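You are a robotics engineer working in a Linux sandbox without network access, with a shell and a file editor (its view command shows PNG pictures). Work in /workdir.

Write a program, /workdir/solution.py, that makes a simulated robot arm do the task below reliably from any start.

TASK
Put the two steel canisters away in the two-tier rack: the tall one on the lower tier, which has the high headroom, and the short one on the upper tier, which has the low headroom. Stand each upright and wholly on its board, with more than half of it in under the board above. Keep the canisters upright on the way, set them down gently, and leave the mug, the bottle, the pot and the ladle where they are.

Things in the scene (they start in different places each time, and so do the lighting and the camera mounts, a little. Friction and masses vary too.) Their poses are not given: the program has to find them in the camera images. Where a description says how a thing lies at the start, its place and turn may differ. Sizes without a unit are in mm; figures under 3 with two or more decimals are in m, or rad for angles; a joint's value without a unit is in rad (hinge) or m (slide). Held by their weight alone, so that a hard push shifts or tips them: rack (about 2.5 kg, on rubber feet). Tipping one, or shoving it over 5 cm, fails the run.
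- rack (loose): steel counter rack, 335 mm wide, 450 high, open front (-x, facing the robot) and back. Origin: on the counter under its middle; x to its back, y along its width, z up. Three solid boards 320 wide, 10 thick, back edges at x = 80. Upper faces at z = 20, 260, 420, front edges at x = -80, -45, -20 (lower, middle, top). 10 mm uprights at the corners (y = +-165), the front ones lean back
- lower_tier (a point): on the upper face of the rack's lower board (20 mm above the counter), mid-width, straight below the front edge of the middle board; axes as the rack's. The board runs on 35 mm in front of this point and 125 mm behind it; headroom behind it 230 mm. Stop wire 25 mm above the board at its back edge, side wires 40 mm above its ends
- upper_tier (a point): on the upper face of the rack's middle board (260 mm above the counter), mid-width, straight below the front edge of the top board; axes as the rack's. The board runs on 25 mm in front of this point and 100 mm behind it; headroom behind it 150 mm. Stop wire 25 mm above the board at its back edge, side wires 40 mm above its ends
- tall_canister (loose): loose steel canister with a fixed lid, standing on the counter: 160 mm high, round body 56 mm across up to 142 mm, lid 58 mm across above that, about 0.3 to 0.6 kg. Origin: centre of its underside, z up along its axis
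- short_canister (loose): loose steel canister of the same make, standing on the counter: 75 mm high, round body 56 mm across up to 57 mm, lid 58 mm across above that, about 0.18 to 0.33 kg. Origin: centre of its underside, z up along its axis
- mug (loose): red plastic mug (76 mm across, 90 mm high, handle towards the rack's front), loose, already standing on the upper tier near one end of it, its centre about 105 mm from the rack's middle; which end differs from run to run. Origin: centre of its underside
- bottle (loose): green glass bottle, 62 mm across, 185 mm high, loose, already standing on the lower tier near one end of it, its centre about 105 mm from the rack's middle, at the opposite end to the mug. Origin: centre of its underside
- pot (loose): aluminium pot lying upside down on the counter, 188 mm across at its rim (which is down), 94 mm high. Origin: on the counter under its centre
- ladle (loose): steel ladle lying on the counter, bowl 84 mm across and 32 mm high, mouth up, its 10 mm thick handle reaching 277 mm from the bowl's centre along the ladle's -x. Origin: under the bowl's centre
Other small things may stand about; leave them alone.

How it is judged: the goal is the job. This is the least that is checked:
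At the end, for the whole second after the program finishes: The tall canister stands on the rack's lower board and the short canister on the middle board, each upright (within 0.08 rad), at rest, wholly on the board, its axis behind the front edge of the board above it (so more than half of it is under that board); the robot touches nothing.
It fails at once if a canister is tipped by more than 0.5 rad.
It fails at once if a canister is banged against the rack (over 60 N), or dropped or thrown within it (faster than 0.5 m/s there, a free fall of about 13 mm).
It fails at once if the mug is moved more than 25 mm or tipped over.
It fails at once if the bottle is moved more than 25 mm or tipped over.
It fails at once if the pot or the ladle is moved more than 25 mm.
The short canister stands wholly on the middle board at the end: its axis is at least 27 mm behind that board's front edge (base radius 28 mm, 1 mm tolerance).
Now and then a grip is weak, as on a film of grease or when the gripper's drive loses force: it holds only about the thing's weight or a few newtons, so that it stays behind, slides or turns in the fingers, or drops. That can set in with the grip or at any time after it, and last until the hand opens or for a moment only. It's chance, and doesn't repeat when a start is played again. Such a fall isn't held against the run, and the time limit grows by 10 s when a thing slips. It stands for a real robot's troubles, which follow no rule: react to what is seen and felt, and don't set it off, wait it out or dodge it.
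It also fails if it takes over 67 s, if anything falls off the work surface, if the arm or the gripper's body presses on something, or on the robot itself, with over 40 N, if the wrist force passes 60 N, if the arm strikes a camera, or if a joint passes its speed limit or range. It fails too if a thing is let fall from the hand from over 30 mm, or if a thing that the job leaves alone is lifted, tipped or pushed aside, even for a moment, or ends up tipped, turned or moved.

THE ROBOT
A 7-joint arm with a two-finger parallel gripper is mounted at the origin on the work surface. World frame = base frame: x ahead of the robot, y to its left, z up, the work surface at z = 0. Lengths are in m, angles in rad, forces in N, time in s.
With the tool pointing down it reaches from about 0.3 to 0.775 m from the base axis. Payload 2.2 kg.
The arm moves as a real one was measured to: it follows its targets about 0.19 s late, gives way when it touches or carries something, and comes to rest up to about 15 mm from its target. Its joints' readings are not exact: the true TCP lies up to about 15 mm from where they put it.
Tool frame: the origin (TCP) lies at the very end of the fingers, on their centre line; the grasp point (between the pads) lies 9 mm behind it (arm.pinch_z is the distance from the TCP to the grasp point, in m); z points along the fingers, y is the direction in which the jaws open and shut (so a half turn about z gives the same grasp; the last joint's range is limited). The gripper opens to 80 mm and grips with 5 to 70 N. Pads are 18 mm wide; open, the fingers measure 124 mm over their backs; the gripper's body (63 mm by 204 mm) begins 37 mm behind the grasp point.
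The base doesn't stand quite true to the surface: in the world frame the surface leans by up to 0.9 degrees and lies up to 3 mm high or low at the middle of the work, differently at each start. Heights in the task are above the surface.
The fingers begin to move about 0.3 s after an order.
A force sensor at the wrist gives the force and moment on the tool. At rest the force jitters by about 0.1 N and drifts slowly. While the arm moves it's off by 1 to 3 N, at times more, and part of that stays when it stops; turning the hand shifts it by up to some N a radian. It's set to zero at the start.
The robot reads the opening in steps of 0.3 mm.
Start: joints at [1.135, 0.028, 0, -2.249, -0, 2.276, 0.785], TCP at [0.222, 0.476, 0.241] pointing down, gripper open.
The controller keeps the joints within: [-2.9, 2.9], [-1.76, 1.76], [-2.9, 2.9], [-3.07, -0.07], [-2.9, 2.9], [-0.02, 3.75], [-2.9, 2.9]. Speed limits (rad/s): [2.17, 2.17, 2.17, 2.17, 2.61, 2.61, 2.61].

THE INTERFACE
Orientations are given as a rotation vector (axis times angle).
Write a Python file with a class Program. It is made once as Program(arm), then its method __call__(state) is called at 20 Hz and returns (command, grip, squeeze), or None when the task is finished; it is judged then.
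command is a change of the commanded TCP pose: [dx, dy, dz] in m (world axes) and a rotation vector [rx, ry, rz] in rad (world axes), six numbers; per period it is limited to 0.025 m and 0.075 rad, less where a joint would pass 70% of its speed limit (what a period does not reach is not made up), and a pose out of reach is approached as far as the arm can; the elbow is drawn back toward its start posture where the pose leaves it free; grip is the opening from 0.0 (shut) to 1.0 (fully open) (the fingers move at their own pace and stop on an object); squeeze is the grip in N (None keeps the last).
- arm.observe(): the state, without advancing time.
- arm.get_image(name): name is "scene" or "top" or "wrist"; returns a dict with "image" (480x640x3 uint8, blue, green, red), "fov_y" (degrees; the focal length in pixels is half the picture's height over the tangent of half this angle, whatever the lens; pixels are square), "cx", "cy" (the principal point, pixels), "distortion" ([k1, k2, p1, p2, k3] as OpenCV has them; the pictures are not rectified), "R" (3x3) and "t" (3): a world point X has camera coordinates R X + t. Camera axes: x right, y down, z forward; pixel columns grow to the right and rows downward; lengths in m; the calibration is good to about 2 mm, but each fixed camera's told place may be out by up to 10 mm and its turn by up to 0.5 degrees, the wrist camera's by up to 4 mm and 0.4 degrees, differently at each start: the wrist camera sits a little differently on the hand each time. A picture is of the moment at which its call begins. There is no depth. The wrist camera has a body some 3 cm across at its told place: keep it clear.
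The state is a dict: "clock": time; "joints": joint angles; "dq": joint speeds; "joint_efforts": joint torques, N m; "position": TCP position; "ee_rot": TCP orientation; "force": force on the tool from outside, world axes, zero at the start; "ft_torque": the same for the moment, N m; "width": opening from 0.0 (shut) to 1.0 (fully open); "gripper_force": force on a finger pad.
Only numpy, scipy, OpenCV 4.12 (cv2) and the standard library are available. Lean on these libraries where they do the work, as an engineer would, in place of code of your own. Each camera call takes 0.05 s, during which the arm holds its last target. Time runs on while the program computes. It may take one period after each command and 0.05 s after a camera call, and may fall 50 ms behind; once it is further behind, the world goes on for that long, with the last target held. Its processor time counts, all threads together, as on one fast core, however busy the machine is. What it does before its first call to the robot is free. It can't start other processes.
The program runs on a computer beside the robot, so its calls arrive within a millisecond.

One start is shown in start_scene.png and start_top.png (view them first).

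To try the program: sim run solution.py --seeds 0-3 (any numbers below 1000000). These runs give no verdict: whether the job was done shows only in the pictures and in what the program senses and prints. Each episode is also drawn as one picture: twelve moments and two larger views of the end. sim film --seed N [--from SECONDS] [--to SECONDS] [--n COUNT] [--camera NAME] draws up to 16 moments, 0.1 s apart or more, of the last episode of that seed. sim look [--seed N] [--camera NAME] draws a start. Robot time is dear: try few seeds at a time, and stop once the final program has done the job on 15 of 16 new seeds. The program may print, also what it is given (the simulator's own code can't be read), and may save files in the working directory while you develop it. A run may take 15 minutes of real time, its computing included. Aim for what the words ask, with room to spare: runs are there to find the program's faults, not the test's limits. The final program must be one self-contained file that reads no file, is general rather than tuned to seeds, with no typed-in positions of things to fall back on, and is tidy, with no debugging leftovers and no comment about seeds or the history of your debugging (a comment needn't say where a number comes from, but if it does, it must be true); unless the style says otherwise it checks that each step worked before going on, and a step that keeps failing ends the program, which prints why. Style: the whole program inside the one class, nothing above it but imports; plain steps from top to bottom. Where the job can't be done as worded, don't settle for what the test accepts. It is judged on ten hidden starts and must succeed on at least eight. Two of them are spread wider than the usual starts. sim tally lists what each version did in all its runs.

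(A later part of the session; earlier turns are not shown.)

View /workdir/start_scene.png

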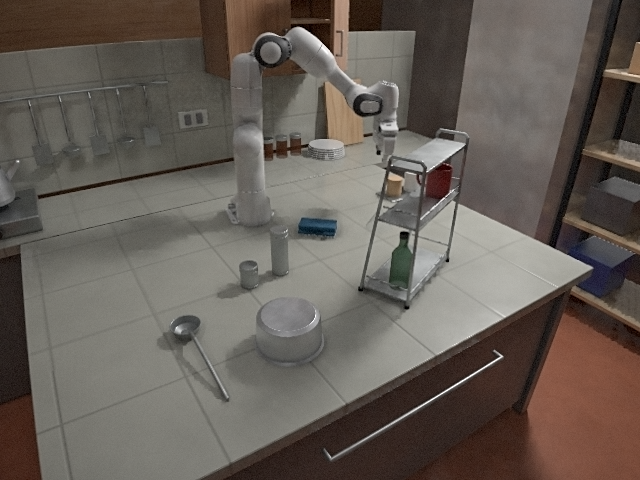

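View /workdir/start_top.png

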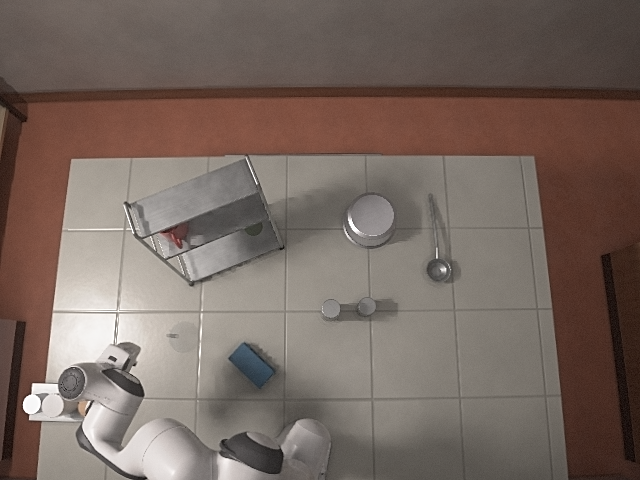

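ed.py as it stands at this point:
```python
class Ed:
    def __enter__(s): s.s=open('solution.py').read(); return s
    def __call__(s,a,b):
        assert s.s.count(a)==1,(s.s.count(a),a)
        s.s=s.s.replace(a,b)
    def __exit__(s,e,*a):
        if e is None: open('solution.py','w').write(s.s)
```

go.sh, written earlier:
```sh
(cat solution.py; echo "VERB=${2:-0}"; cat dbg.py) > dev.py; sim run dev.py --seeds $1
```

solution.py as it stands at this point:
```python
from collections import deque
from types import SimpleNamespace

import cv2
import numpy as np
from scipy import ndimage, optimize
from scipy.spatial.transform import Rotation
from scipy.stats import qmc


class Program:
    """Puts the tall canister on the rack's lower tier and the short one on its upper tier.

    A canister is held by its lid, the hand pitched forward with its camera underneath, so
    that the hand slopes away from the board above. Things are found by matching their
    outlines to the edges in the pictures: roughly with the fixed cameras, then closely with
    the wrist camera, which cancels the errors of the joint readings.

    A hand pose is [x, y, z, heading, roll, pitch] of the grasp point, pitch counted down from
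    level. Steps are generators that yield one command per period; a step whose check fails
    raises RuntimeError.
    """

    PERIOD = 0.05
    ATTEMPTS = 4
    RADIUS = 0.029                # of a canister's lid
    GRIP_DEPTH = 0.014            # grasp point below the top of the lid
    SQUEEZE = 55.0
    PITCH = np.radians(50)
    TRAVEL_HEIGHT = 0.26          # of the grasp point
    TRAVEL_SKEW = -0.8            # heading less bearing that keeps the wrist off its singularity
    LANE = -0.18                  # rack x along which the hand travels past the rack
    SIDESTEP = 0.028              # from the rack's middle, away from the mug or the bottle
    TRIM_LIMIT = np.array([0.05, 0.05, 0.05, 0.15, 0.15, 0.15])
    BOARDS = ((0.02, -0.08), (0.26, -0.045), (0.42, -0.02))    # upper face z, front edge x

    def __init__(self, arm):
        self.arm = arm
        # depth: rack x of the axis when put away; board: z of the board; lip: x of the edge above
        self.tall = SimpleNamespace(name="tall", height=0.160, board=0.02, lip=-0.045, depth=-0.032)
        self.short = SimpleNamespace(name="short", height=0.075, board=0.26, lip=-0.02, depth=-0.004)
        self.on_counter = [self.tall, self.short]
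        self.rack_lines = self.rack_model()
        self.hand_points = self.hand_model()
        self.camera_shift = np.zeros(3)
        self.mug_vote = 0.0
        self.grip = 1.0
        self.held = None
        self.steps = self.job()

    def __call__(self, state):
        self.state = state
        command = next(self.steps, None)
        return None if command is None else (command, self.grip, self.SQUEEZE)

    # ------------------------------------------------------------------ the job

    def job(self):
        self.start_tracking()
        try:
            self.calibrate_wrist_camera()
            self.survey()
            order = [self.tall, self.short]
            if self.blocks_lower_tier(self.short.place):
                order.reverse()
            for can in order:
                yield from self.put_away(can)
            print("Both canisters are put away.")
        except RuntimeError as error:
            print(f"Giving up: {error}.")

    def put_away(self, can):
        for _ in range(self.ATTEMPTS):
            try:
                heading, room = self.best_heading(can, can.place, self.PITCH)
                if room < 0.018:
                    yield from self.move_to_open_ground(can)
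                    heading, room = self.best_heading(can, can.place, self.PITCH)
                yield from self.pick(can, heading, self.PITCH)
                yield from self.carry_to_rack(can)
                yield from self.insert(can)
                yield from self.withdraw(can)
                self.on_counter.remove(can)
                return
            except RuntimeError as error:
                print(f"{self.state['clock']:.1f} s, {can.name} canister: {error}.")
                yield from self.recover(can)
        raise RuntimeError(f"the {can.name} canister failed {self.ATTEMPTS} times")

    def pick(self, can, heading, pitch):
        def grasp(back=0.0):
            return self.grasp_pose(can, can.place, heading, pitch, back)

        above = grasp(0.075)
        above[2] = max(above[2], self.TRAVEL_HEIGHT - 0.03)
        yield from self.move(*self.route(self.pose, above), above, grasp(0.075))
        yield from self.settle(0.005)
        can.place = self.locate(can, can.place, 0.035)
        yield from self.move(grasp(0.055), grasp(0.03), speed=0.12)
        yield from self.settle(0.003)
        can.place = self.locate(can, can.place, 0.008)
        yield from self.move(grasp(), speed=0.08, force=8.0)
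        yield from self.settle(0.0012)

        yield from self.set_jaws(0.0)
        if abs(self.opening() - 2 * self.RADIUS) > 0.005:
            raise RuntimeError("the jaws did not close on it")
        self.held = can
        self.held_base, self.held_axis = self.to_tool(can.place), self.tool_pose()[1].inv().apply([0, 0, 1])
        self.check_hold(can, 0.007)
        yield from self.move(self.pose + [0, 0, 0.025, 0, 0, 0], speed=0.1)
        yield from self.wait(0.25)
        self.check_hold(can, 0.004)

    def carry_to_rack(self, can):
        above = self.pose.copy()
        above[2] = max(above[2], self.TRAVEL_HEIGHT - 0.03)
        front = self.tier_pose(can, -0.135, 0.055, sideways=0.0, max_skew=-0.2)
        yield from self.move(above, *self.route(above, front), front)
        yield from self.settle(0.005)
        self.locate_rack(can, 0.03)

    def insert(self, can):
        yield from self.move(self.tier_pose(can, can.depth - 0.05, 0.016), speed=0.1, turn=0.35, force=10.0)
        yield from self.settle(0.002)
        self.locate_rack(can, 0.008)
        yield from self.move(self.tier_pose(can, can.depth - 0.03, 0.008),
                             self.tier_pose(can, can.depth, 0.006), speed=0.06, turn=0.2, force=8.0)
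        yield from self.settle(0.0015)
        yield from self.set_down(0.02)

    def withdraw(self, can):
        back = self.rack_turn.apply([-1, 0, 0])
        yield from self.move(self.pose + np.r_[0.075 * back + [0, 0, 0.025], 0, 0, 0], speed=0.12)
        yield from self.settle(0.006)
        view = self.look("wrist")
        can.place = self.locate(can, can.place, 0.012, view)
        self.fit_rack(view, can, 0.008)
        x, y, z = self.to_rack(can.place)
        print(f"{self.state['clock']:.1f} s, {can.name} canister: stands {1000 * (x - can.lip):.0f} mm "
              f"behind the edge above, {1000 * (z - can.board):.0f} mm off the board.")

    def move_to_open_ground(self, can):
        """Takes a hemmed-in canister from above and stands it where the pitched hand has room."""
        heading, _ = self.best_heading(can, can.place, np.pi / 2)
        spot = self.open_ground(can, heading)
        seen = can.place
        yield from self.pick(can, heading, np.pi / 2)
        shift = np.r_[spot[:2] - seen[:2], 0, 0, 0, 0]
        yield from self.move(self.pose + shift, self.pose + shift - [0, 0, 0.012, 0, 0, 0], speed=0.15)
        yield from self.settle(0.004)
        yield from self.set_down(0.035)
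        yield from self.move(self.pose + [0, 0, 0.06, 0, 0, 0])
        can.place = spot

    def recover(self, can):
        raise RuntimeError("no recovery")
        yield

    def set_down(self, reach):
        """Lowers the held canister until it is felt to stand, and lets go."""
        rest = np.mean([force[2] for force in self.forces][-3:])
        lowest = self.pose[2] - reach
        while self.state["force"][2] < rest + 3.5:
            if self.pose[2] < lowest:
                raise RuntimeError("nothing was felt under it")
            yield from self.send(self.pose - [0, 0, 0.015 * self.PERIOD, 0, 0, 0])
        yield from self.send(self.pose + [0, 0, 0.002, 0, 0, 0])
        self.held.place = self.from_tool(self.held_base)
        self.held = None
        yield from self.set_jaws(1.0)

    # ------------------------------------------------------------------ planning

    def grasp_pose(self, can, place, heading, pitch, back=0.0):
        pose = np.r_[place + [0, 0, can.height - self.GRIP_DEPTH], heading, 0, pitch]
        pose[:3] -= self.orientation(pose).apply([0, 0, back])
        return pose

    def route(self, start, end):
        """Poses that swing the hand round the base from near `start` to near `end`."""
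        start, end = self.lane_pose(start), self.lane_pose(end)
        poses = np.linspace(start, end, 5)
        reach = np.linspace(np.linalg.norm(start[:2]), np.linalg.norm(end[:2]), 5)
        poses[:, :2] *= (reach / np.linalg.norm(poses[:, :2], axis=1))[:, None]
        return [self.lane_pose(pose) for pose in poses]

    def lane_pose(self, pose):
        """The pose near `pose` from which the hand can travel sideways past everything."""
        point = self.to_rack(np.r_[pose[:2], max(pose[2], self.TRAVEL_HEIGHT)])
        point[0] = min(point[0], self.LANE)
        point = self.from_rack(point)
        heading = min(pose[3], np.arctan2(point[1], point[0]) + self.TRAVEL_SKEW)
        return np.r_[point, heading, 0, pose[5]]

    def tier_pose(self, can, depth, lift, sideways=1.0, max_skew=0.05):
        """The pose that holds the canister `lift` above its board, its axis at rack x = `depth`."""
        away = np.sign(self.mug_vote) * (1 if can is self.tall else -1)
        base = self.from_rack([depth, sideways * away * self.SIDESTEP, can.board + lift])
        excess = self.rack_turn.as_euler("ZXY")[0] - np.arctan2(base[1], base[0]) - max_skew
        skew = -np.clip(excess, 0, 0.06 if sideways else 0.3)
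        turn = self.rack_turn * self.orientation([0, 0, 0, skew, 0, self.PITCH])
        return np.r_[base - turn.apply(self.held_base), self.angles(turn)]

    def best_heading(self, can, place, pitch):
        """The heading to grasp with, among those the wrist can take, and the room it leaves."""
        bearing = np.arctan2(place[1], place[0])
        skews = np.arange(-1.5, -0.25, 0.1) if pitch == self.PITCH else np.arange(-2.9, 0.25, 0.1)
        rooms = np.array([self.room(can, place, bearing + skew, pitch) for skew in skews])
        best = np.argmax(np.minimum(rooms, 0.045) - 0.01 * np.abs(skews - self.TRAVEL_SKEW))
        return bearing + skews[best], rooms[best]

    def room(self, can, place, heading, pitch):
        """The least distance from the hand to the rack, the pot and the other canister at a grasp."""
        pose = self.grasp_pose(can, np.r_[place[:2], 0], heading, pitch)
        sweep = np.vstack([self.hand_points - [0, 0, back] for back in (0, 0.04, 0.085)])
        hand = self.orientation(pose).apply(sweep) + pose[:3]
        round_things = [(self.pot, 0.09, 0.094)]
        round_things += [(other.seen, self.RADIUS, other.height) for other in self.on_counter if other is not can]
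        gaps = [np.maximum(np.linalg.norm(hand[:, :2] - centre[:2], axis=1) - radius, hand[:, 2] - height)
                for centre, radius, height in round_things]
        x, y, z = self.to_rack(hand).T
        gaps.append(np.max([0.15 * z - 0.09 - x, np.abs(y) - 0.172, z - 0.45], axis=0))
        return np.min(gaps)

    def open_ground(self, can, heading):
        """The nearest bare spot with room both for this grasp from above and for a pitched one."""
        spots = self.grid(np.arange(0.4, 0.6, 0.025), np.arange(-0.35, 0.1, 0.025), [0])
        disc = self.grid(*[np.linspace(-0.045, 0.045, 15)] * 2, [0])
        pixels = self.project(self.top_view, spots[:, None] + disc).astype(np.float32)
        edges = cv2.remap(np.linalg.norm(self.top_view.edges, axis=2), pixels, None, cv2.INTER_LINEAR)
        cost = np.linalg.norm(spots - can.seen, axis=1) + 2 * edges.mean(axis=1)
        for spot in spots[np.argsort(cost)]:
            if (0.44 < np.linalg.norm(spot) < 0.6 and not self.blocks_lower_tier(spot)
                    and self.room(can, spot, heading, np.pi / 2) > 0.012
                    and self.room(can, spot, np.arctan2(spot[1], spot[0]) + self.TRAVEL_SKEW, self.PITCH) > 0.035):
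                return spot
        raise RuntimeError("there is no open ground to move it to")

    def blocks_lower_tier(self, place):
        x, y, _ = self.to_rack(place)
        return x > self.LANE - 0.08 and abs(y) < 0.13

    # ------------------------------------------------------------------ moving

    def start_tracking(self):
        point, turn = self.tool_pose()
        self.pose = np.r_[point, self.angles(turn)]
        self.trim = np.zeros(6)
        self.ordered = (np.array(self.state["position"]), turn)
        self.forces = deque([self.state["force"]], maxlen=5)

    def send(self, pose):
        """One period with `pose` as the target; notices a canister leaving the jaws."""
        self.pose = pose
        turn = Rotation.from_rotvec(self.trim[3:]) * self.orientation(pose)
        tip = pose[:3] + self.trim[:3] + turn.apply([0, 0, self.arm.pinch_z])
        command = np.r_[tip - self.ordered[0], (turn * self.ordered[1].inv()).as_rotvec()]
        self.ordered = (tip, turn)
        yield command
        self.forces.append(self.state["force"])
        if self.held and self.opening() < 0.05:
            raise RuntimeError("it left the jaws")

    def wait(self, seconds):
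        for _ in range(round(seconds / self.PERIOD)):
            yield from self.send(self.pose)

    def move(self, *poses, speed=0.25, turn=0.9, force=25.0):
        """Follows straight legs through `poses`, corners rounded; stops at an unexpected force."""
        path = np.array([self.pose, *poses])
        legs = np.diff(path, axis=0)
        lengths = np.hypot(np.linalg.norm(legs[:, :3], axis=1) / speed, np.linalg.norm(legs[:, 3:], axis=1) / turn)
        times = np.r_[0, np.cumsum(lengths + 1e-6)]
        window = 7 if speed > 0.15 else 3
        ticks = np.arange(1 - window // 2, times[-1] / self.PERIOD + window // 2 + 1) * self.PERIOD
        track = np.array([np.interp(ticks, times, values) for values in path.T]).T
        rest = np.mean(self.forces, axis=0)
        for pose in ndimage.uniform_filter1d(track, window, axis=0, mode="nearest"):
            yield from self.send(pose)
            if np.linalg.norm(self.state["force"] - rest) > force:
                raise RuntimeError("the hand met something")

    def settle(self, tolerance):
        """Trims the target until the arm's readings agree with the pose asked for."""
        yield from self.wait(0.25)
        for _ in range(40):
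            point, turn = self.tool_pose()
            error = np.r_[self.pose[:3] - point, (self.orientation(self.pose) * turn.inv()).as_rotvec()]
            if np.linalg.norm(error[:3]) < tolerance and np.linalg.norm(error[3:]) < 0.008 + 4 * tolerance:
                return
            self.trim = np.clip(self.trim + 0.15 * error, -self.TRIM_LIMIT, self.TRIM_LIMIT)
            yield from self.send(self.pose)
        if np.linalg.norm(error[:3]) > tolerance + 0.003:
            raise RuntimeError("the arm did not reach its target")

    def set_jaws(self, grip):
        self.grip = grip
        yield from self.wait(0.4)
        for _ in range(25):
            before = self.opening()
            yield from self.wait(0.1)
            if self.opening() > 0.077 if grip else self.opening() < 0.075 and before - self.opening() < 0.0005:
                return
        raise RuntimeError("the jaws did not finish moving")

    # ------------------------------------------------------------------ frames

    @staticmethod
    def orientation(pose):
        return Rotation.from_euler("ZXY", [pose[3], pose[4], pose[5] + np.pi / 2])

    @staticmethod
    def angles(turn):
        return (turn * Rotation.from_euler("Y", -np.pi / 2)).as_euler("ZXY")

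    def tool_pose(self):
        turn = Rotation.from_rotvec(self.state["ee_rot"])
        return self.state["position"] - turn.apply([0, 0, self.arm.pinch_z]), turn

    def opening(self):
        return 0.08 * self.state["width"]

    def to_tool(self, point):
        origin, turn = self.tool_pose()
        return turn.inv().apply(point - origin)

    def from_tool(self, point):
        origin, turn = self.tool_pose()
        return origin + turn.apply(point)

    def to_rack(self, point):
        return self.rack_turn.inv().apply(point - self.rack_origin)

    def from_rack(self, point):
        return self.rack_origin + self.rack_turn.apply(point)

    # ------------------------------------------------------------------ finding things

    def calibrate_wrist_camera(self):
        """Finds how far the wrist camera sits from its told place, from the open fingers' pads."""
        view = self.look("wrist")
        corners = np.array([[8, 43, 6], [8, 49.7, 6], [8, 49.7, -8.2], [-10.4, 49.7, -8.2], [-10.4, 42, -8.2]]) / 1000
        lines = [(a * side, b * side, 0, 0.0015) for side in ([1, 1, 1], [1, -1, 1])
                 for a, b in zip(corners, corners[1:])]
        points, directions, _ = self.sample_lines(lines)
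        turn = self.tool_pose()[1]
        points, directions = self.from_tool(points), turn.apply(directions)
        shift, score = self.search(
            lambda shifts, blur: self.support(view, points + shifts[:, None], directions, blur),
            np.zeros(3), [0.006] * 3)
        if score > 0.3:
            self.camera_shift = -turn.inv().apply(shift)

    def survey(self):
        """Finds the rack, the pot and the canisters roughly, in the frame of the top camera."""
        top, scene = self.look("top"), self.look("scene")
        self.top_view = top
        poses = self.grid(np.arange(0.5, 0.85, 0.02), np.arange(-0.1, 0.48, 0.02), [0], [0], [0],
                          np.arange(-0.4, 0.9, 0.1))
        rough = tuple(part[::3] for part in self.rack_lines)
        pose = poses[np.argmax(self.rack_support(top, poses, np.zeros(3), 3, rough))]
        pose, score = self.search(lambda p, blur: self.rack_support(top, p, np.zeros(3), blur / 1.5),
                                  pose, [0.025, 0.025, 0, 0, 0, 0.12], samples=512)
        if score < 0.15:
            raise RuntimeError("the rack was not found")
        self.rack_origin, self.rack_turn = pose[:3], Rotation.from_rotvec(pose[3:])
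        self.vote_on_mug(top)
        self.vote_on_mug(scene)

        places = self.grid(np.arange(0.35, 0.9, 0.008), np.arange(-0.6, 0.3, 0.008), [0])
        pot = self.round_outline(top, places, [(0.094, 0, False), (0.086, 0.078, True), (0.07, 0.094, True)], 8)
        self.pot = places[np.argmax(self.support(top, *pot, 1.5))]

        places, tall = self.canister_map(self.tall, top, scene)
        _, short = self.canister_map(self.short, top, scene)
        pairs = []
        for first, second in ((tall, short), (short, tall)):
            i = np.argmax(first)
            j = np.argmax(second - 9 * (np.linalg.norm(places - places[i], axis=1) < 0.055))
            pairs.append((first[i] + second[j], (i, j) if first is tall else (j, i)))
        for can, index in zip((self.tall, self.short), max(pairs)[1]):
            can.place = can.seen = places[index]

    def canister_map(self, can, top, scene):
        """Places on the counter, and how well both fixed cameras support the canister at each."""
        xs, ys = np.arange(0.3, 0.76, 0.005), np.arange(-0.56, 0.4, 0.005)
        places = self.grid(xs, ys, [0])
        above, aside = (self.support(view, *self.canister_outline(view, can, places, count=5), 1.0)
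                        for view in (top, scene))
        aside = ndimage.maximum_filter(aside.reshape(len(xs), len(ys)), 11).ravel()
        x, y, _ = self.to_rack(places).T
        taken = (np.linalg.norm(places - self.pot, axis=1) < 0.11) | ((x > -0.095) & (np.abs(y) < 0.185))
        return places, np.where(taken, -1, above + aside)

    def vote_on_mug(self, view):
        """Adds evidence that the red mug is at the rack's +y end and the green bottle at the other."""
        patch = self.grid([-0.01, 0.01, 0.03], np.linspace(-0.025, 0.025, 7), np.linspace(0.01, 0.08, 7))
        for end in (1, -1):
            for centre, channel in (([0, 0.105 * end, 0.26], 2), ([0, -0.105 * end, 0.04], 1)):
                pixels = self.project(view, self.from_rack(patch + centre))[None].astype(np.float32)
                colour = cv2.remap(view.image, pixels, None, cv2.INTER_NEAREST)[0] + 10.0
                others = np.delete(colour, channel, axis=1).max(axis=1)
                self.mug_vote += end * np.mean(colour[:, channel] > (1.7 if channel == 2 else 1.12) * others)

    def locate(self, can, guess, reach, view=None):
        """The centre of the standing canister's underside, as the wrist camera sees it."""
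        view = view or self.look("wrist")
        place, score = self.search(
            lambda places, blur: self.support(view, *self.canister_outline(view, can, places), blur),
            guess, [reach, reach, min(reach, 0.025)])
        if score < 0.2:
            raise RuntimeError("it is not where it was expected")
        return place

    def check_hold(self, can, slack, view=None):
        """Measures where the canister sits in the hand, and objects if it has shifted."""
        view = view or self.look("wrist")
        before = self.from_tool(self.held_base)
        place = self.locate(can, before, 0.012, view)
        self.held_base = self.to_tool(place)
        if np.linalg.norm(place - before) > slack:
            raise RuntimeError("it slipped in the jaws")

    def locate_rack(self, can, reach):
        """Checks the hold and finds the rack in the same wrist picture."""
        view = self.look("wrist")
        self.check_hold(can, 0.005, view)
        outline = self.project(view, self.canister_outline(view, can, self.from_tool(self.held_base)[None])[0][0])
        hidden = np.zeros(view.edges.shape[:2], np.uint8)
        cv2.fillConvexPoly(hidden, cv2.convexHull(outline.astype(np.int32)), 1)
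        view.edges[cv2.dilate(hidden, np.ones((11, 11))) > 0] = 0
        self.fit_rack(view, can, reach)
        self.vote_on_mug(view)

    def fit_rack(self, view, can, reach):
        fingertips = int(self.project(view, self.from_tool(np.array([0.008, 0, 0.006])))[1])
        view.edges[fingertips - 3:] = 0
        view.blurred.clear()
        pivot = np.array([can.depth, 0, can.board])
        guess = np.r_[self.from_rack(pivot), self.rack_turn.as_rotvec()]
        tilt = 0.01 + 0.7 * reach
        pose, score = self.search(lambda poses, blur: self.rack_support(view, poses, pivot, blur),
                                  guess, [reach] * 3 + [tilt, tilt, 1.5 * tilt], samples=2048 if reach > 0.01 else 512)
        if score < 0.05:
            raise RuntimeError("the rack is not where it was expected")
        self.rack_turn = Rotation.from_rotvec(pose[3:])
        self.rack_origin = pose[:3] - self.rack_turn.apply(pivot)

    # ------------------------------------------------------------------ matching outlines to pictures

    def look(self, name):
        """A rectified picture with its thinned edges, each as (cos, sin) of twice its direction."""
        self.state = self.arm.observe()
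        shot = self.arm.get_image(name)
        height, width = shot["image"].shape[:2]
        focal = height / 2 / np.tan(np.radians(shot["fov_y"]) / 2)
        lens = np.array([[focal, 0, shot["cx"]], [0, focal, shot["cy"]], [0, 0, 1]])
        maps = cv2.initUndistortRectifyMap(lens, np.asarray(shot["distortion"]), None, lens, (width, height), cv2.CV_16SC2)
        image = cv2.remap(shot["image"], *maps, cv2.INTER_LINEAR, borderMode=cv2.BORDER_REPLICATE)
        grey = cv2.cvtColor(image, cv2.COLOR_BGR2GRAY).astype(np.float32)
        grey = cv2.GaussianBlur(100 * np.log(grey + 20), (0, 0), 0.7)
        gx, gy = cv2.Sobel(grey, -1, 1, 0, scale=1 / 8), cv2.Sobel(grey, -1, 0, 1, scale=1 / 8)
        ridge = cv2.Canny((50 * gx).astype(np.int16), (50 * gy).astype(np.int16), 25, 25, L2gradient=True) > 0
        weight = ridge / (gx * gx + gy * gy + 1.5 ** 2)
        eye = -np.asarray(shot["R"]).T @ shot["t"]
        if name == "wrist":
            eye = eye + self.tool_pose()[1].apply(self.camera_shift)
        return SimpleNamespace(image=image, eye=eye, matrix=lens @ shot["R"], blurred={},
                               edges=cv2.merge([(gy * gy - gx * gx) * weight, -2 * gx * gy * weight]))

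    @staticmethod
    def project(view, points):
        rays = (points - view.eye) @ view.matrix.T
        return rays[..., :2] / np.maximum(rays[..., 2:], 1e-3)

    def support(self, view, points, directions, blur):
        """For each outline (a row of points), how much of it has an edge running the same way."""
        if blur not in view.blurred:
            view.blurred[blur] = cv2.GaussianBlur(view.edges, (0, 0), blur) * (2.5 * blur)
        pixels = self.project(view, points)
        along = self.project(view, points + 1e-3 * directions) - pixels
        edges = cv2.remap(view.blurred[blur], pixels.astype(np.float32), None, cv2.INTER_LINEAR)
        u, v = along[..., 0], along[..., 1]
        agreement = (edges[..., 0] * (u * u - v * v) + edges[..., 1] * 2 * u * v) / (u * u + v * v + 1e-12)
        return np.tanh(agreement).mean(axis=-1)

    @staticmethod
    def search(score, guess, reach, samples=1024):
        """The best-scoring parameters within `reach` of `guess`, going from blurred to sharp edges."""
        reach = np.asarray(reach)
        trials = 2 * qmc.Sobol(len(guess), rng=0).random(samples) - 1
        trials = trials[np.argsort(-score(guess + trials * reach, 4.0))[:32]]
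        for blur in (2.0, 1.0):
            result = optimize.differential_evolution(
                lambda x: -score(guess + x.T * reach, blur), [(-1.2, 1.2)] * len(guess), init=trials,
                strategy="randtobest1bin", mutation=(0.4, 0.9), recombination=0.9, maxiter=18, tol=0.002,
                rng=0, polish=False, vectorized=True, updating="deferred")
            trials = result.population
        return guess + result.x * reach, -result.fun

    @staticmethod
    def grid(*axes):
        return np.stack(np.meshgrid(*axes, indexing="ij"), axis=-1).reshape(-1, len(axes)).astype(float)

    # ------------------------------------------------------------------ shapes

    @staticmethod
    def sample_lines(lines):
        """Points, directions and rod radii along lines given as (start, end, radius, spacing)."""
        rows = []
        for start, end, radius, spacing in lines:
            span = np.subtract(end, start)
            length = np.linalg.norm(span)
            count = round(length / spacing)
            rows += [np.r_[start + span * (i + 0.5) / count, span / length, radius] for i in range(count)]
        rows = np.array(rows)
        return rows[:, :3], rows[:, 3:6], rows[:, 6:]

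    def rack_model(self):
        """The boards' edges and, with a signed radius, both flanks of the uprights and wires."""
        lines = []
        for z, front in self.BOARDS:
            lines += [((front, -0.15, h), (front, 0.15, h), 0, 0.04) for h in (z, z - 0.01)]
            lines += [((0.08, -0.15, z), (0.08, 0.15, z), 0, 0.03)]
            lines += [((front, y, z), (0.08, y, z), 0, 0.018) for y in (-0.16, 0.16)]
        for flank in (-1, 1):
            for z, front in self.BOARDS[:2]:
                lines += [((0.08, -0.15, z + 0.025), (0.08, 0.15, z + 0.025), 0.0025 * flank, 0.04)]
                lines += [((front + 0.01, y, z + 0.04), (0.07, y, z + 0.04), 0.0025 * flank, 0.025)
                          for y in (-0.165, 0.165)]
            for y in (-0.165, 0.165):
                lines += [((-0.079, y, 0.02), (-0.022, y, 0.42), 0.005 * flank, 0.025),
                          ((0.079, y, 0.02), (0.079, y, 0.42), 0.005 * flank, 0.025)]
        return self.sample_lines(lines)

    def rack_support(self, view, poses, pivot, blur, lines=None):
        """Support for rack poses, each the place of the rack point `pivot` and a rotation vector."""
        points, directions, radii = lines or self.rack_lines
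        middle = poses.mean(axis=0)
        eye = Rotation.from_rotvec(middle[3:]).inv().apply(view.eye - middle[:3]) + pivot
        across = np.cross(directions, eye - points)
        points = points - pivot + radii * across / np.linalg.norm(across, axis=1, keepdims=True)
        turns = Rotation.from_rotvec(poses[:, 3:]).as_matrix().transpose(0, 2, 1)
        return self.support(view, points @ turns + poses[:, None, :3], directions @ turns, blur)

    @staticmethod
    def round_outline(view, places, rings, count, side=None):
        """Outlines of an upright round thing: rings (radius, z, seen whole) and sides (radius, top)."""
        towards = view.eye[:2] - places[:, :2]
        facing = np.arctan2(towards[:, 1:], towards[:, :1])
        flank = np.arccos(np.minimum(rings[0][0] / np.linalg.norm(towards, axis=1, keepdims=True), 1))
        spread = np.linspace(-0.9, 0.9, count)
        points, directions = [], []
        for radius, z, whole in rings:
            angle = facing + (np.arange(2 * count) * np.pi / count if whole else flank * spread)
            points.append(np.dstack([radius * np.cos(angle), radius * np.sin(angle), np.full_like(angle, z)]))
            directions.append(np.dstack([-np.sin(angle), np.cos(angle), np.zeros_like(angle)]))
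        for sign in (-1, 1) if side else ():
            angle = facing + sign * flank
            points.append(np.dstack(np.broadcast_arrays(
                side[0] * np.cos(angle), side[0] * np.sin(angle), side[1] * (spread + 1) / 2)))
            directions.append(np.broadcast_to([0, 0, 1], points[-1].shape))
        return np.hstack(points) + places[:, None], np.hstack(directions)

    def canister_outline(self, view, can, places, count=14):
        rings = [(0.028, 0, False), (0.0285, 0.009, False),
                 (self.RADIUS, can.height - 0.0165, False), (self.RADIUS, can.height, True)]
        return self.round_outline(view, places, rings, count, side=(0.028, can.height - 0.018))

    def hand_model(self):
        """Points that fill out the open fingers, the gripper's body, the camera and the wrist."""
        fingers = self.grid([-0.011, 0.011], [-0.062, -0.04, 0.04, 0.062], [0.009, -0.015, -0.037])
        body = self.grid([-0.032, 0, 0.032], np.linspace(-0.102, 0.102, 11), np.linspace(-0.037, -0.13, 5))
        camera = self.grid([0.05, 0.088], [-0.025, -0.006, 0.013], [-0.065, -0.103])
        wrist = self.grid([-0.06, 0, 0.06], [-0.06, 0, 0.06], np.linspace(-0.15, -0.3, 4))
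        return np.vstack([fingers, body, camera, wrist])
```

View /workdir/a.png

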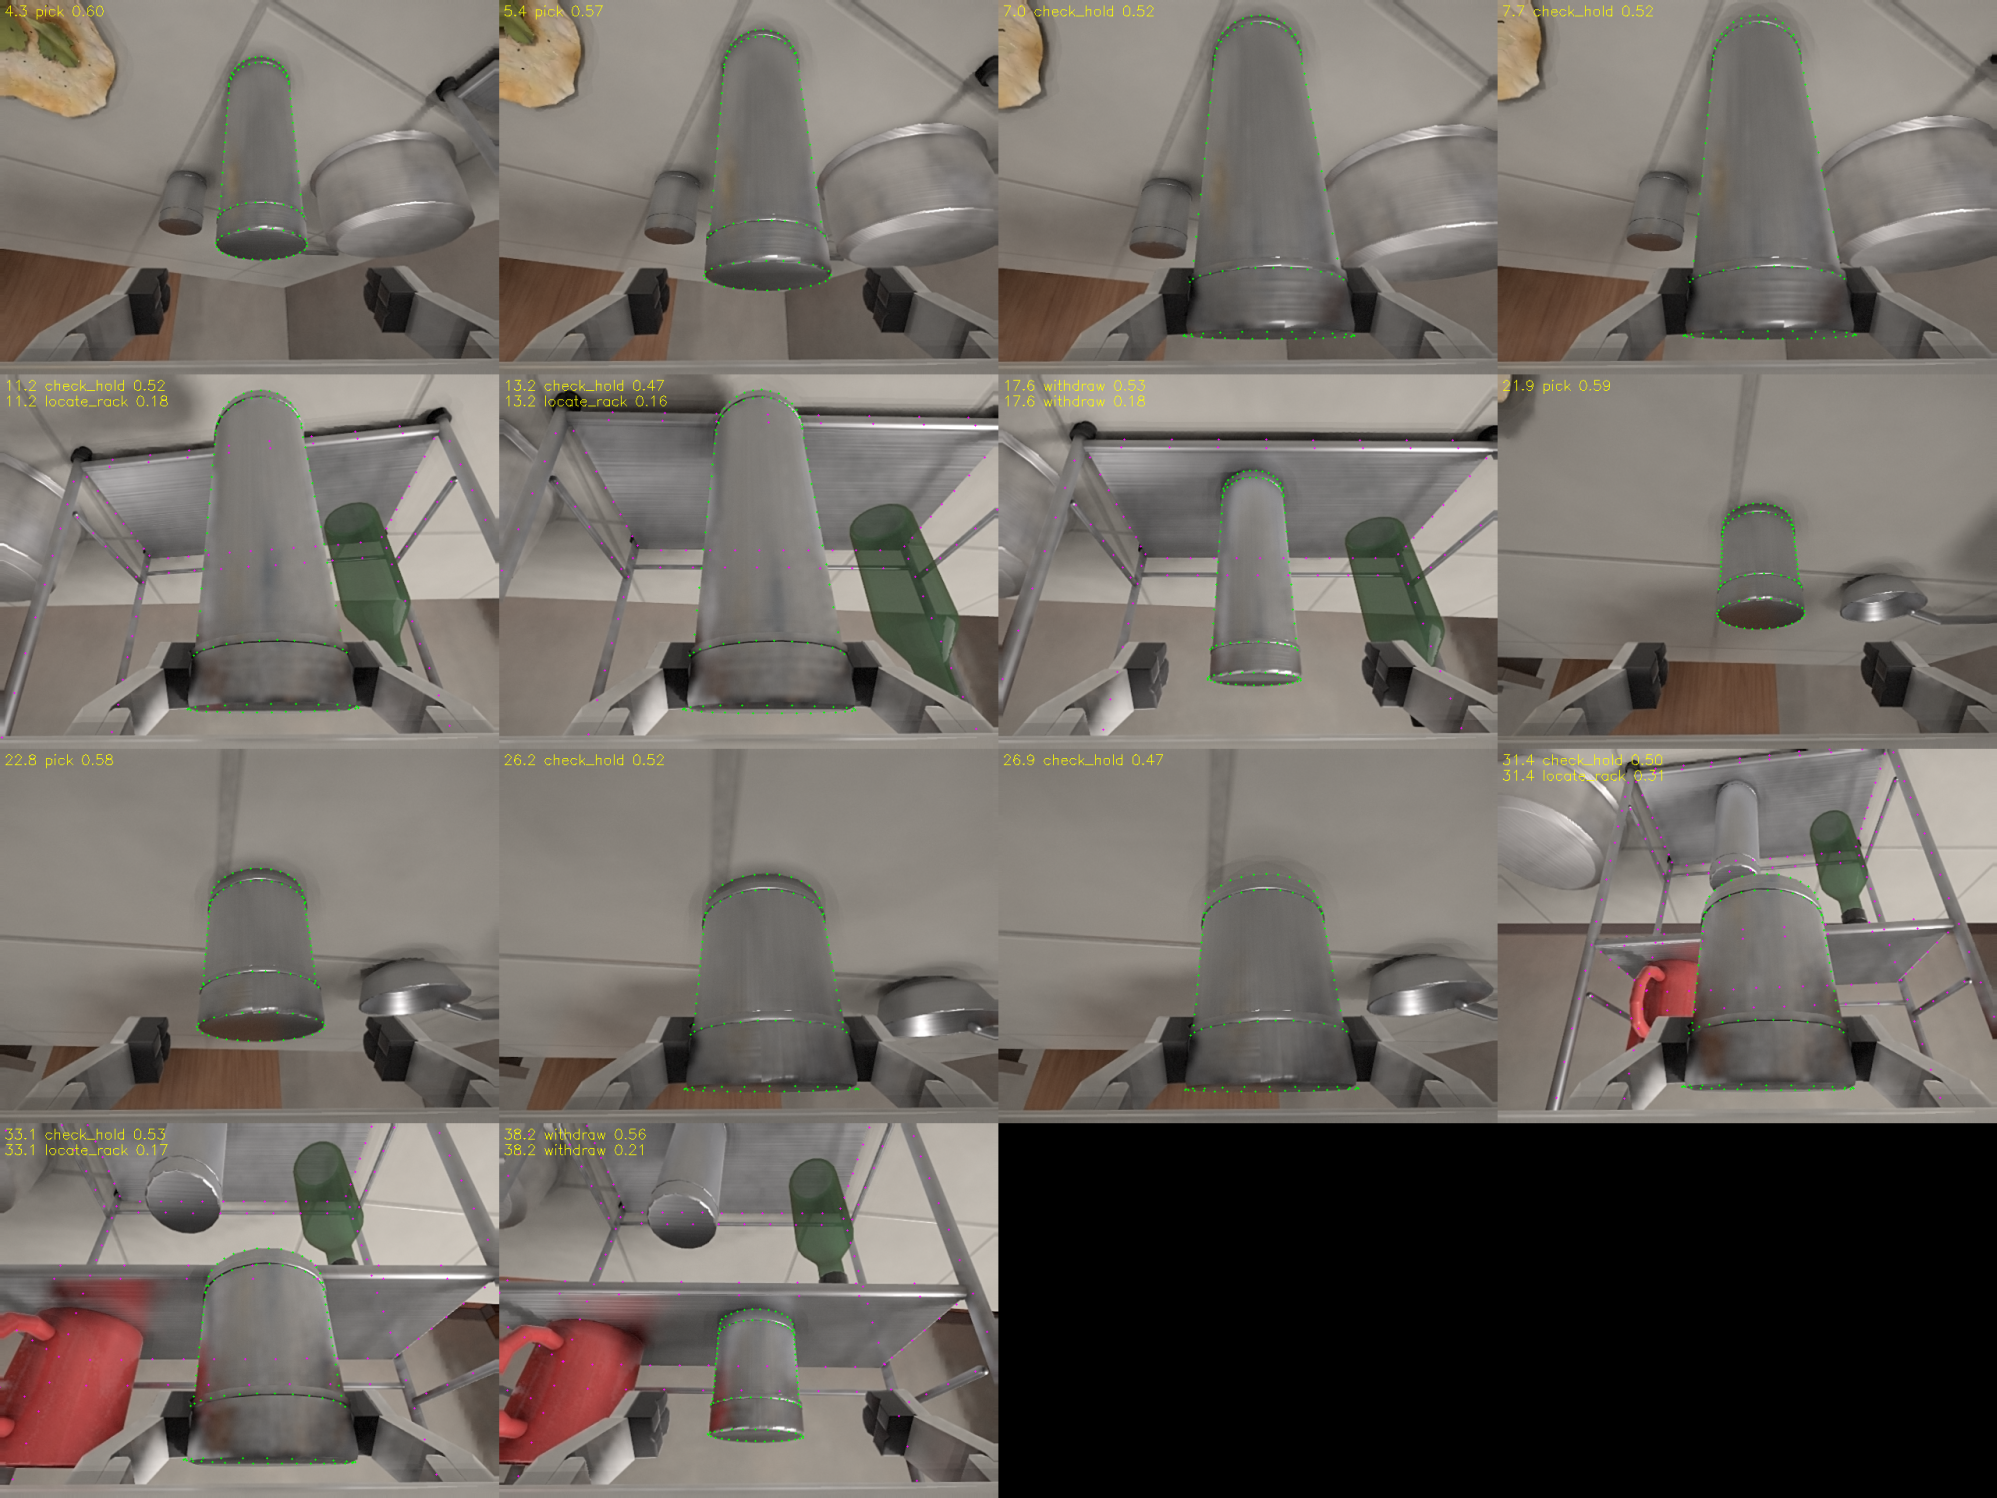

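```bash
cd /workdir; python3 - <<'E'
from ed import Ed
with Ed() as rep:
  rep('yield from self.settle(0.0012)','yield from self.settle(0.0025)')
  rep('yield from self.settle(0.0015)','yield from self.settle(0.002)')
  rep('''        yield from self.set_jaws(0.0)
''','''        self.empty_force = np.mean(self.forces, axis=0)[2]
        yield from self.set_jaws(0.0)
''')
  rep('''[0, 0, 0.025, 0, 0, 0], speed=0.1)
        yield from self.wait(0.25)''','''[0, 0, 0.03, 0, 0, 0], speed=0.1)
        yield from self.wait(0.35)''')
  rep('''        while self.state["force"][2] < rest + 3.5:''','''        while self.state["force"][2] < np.clip(self.empty_force + 0.5, rest + 2.8, rest + 6.0):''')
E
bash go.sh 1-6 0
```

```text
seed 1: ran (20.4 s, 0.9 s of it while the program computed)
  peaks (forces smoothed over 0.04 s; joint_speed as a share of its limit): {'wrist_N': 7.05, 'joint_speed': 0.39}
  printed:
    rack [0.645 0.229 0.   ] 0.37 tall [ 0.49  -0.185] short [ 0.525 -0.01 ] pot [ 0.686 -0.16 ] vote -1.99
    19.1 s, tall canister: nothing was felt under it.
    Giving up: no recovery.
    log r003 q5min -1.98 q6max 3.21 q4min -2.55 q7min -1.04 |q3| 0.45 vote -2.5
seed 2: ran (53.14 s, 1.09 s of it while the program computed)
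  peaks (forces smoothed over 0.04 s; joint_speed as a share of its limit): {'wrist_N': 4.76, 'joint_speed': 0.45}
  printed:
    rack [0.672 0.261 0.   ] 0.12 tall [ 0.52 -0.12] short [ 0.585 -0.26 ] pot [ 0.71 -0.16] vote -0.80
    17.8 s, tall canister: stands 14 mm behind the edge above, -1 mm off the board.
    51.7 s, short canister: stands 18 mm behind the edge above, -0 mm off the board.
    Both canisters are put away.
    log r005 q5min -1.82 q6max 3.12 q4min -2.60 q7min -1.63 |q3| 0.40 vote -2.6
seed 3: ran (21.17 s, 0.57 s of it while the program computed)
  peaks (forces smoothed over 0.04 s; joint_speed as a share of its limit): {'wrist_N': 6.41, 'joint_speed': 0.36}
  printed:
    rack [0.668 0.205 0.   ] 0.27 tall [ 0.52  -0.325] short [ 0.535 -0.15 ] pot [ 0.718 -0.192] vote -0.86
    19.9 s, tall canister: nothing was felt under it.
    Giving up: no recovery.
    log r002 q5min -2.08 q6max 3.15 q4min -2.46 q7min -0.86 |q3| 0.48 vote -1.0
seed 4: ran (40.6 s, 1.3 s of it while the program computed)
  peaks (forces smoothed over 0.04 s; joint_speed as a share of its limit): {'wrist_N': 4.68, 'joint_speed': 0.44}
  printed:
    rack [0.667 0.271 0.   ] 0.11 tall [ 0.595 -0.06 ] short [ 0.49 -0.36] pot [ 0.726 -0.208] vote -0.92
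    19.1 s, tall canister: stands 15 mm behind the edge above, -0 mm off the board.
    39.2 s, short canister: stands 16 mm behind the edge above, -0 mm off the board.
    Both canisters are put away.
    log r004 q5min -1.77 q6max 3.23 q4min -2.48 q7min -1.59 |q3| 0.52 vote -5.4
seed 5: ran (39.81 s, 1.26 s of it while the program computed)
  peaks (forces smoothed over 0.04 s; joint_speed as a share of its limit): {'wrist_N': 4.6, 'joint_speed': 0.42}
  printed:
    rack [0.627 0.301 0.   ] 0.18 tall [ 0.47 -0.3 ] short [ 0.475 -0.1  ] pot [ 0.694 -0.184] vote 1.88
    19.9 s, tall canister: stands 17 mm behind the edge above, 0 mm off the board.
    38.4 s, short canister: stands 21 mm behind the edge above, -0 mm off the board.
    Both canisters are put away.
    log r007 q5min -1.81 q6max 3.04 q4min -2.68 q7min -1.67 |q3| 0.43 vote 4.5
seed 6: ran (32.3 s, 0.85 s of it while the program computed)
  peaks (forces smoothed over 0.04 s; joint_speed as a share of its limit): {'wrist_N': 5.19, 'joint_speed': 0.55}
  printed:
    rack [0.637 0.156 0.   ] 0.22 tall [0.52 0.04] short [ 0.475 -0.33 ] pot [ 0.694 -0.184] vote 0.04
    18.4 s, tall canister: stands 15 mm behind the edge above, -1 mm off the board.
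    30.9 s, short canister: it slipped in the jaws.
    Giving up: no recovery.
    log r006 q5min -2.20 q6max 3.13 q4min -2.63 q7min -1.77 |q3| 0.55 vote 1.7
seed 1 drawn, picture: /workdir/pics/film_17_1.png
seed 2 drawn, picture: /workdir/pics/film_17_2.png
seed 3 drawn, picture: /workdir/pics/film_17_3.png
seed 4 drawn, picture: /workdir/pics/film_17_4.png
seed 5 drawn, picture: /workdir/pics/film_17_5.png
seed 6 drawn, picture: /workdir/pics/film_17_6.png
6 run
```

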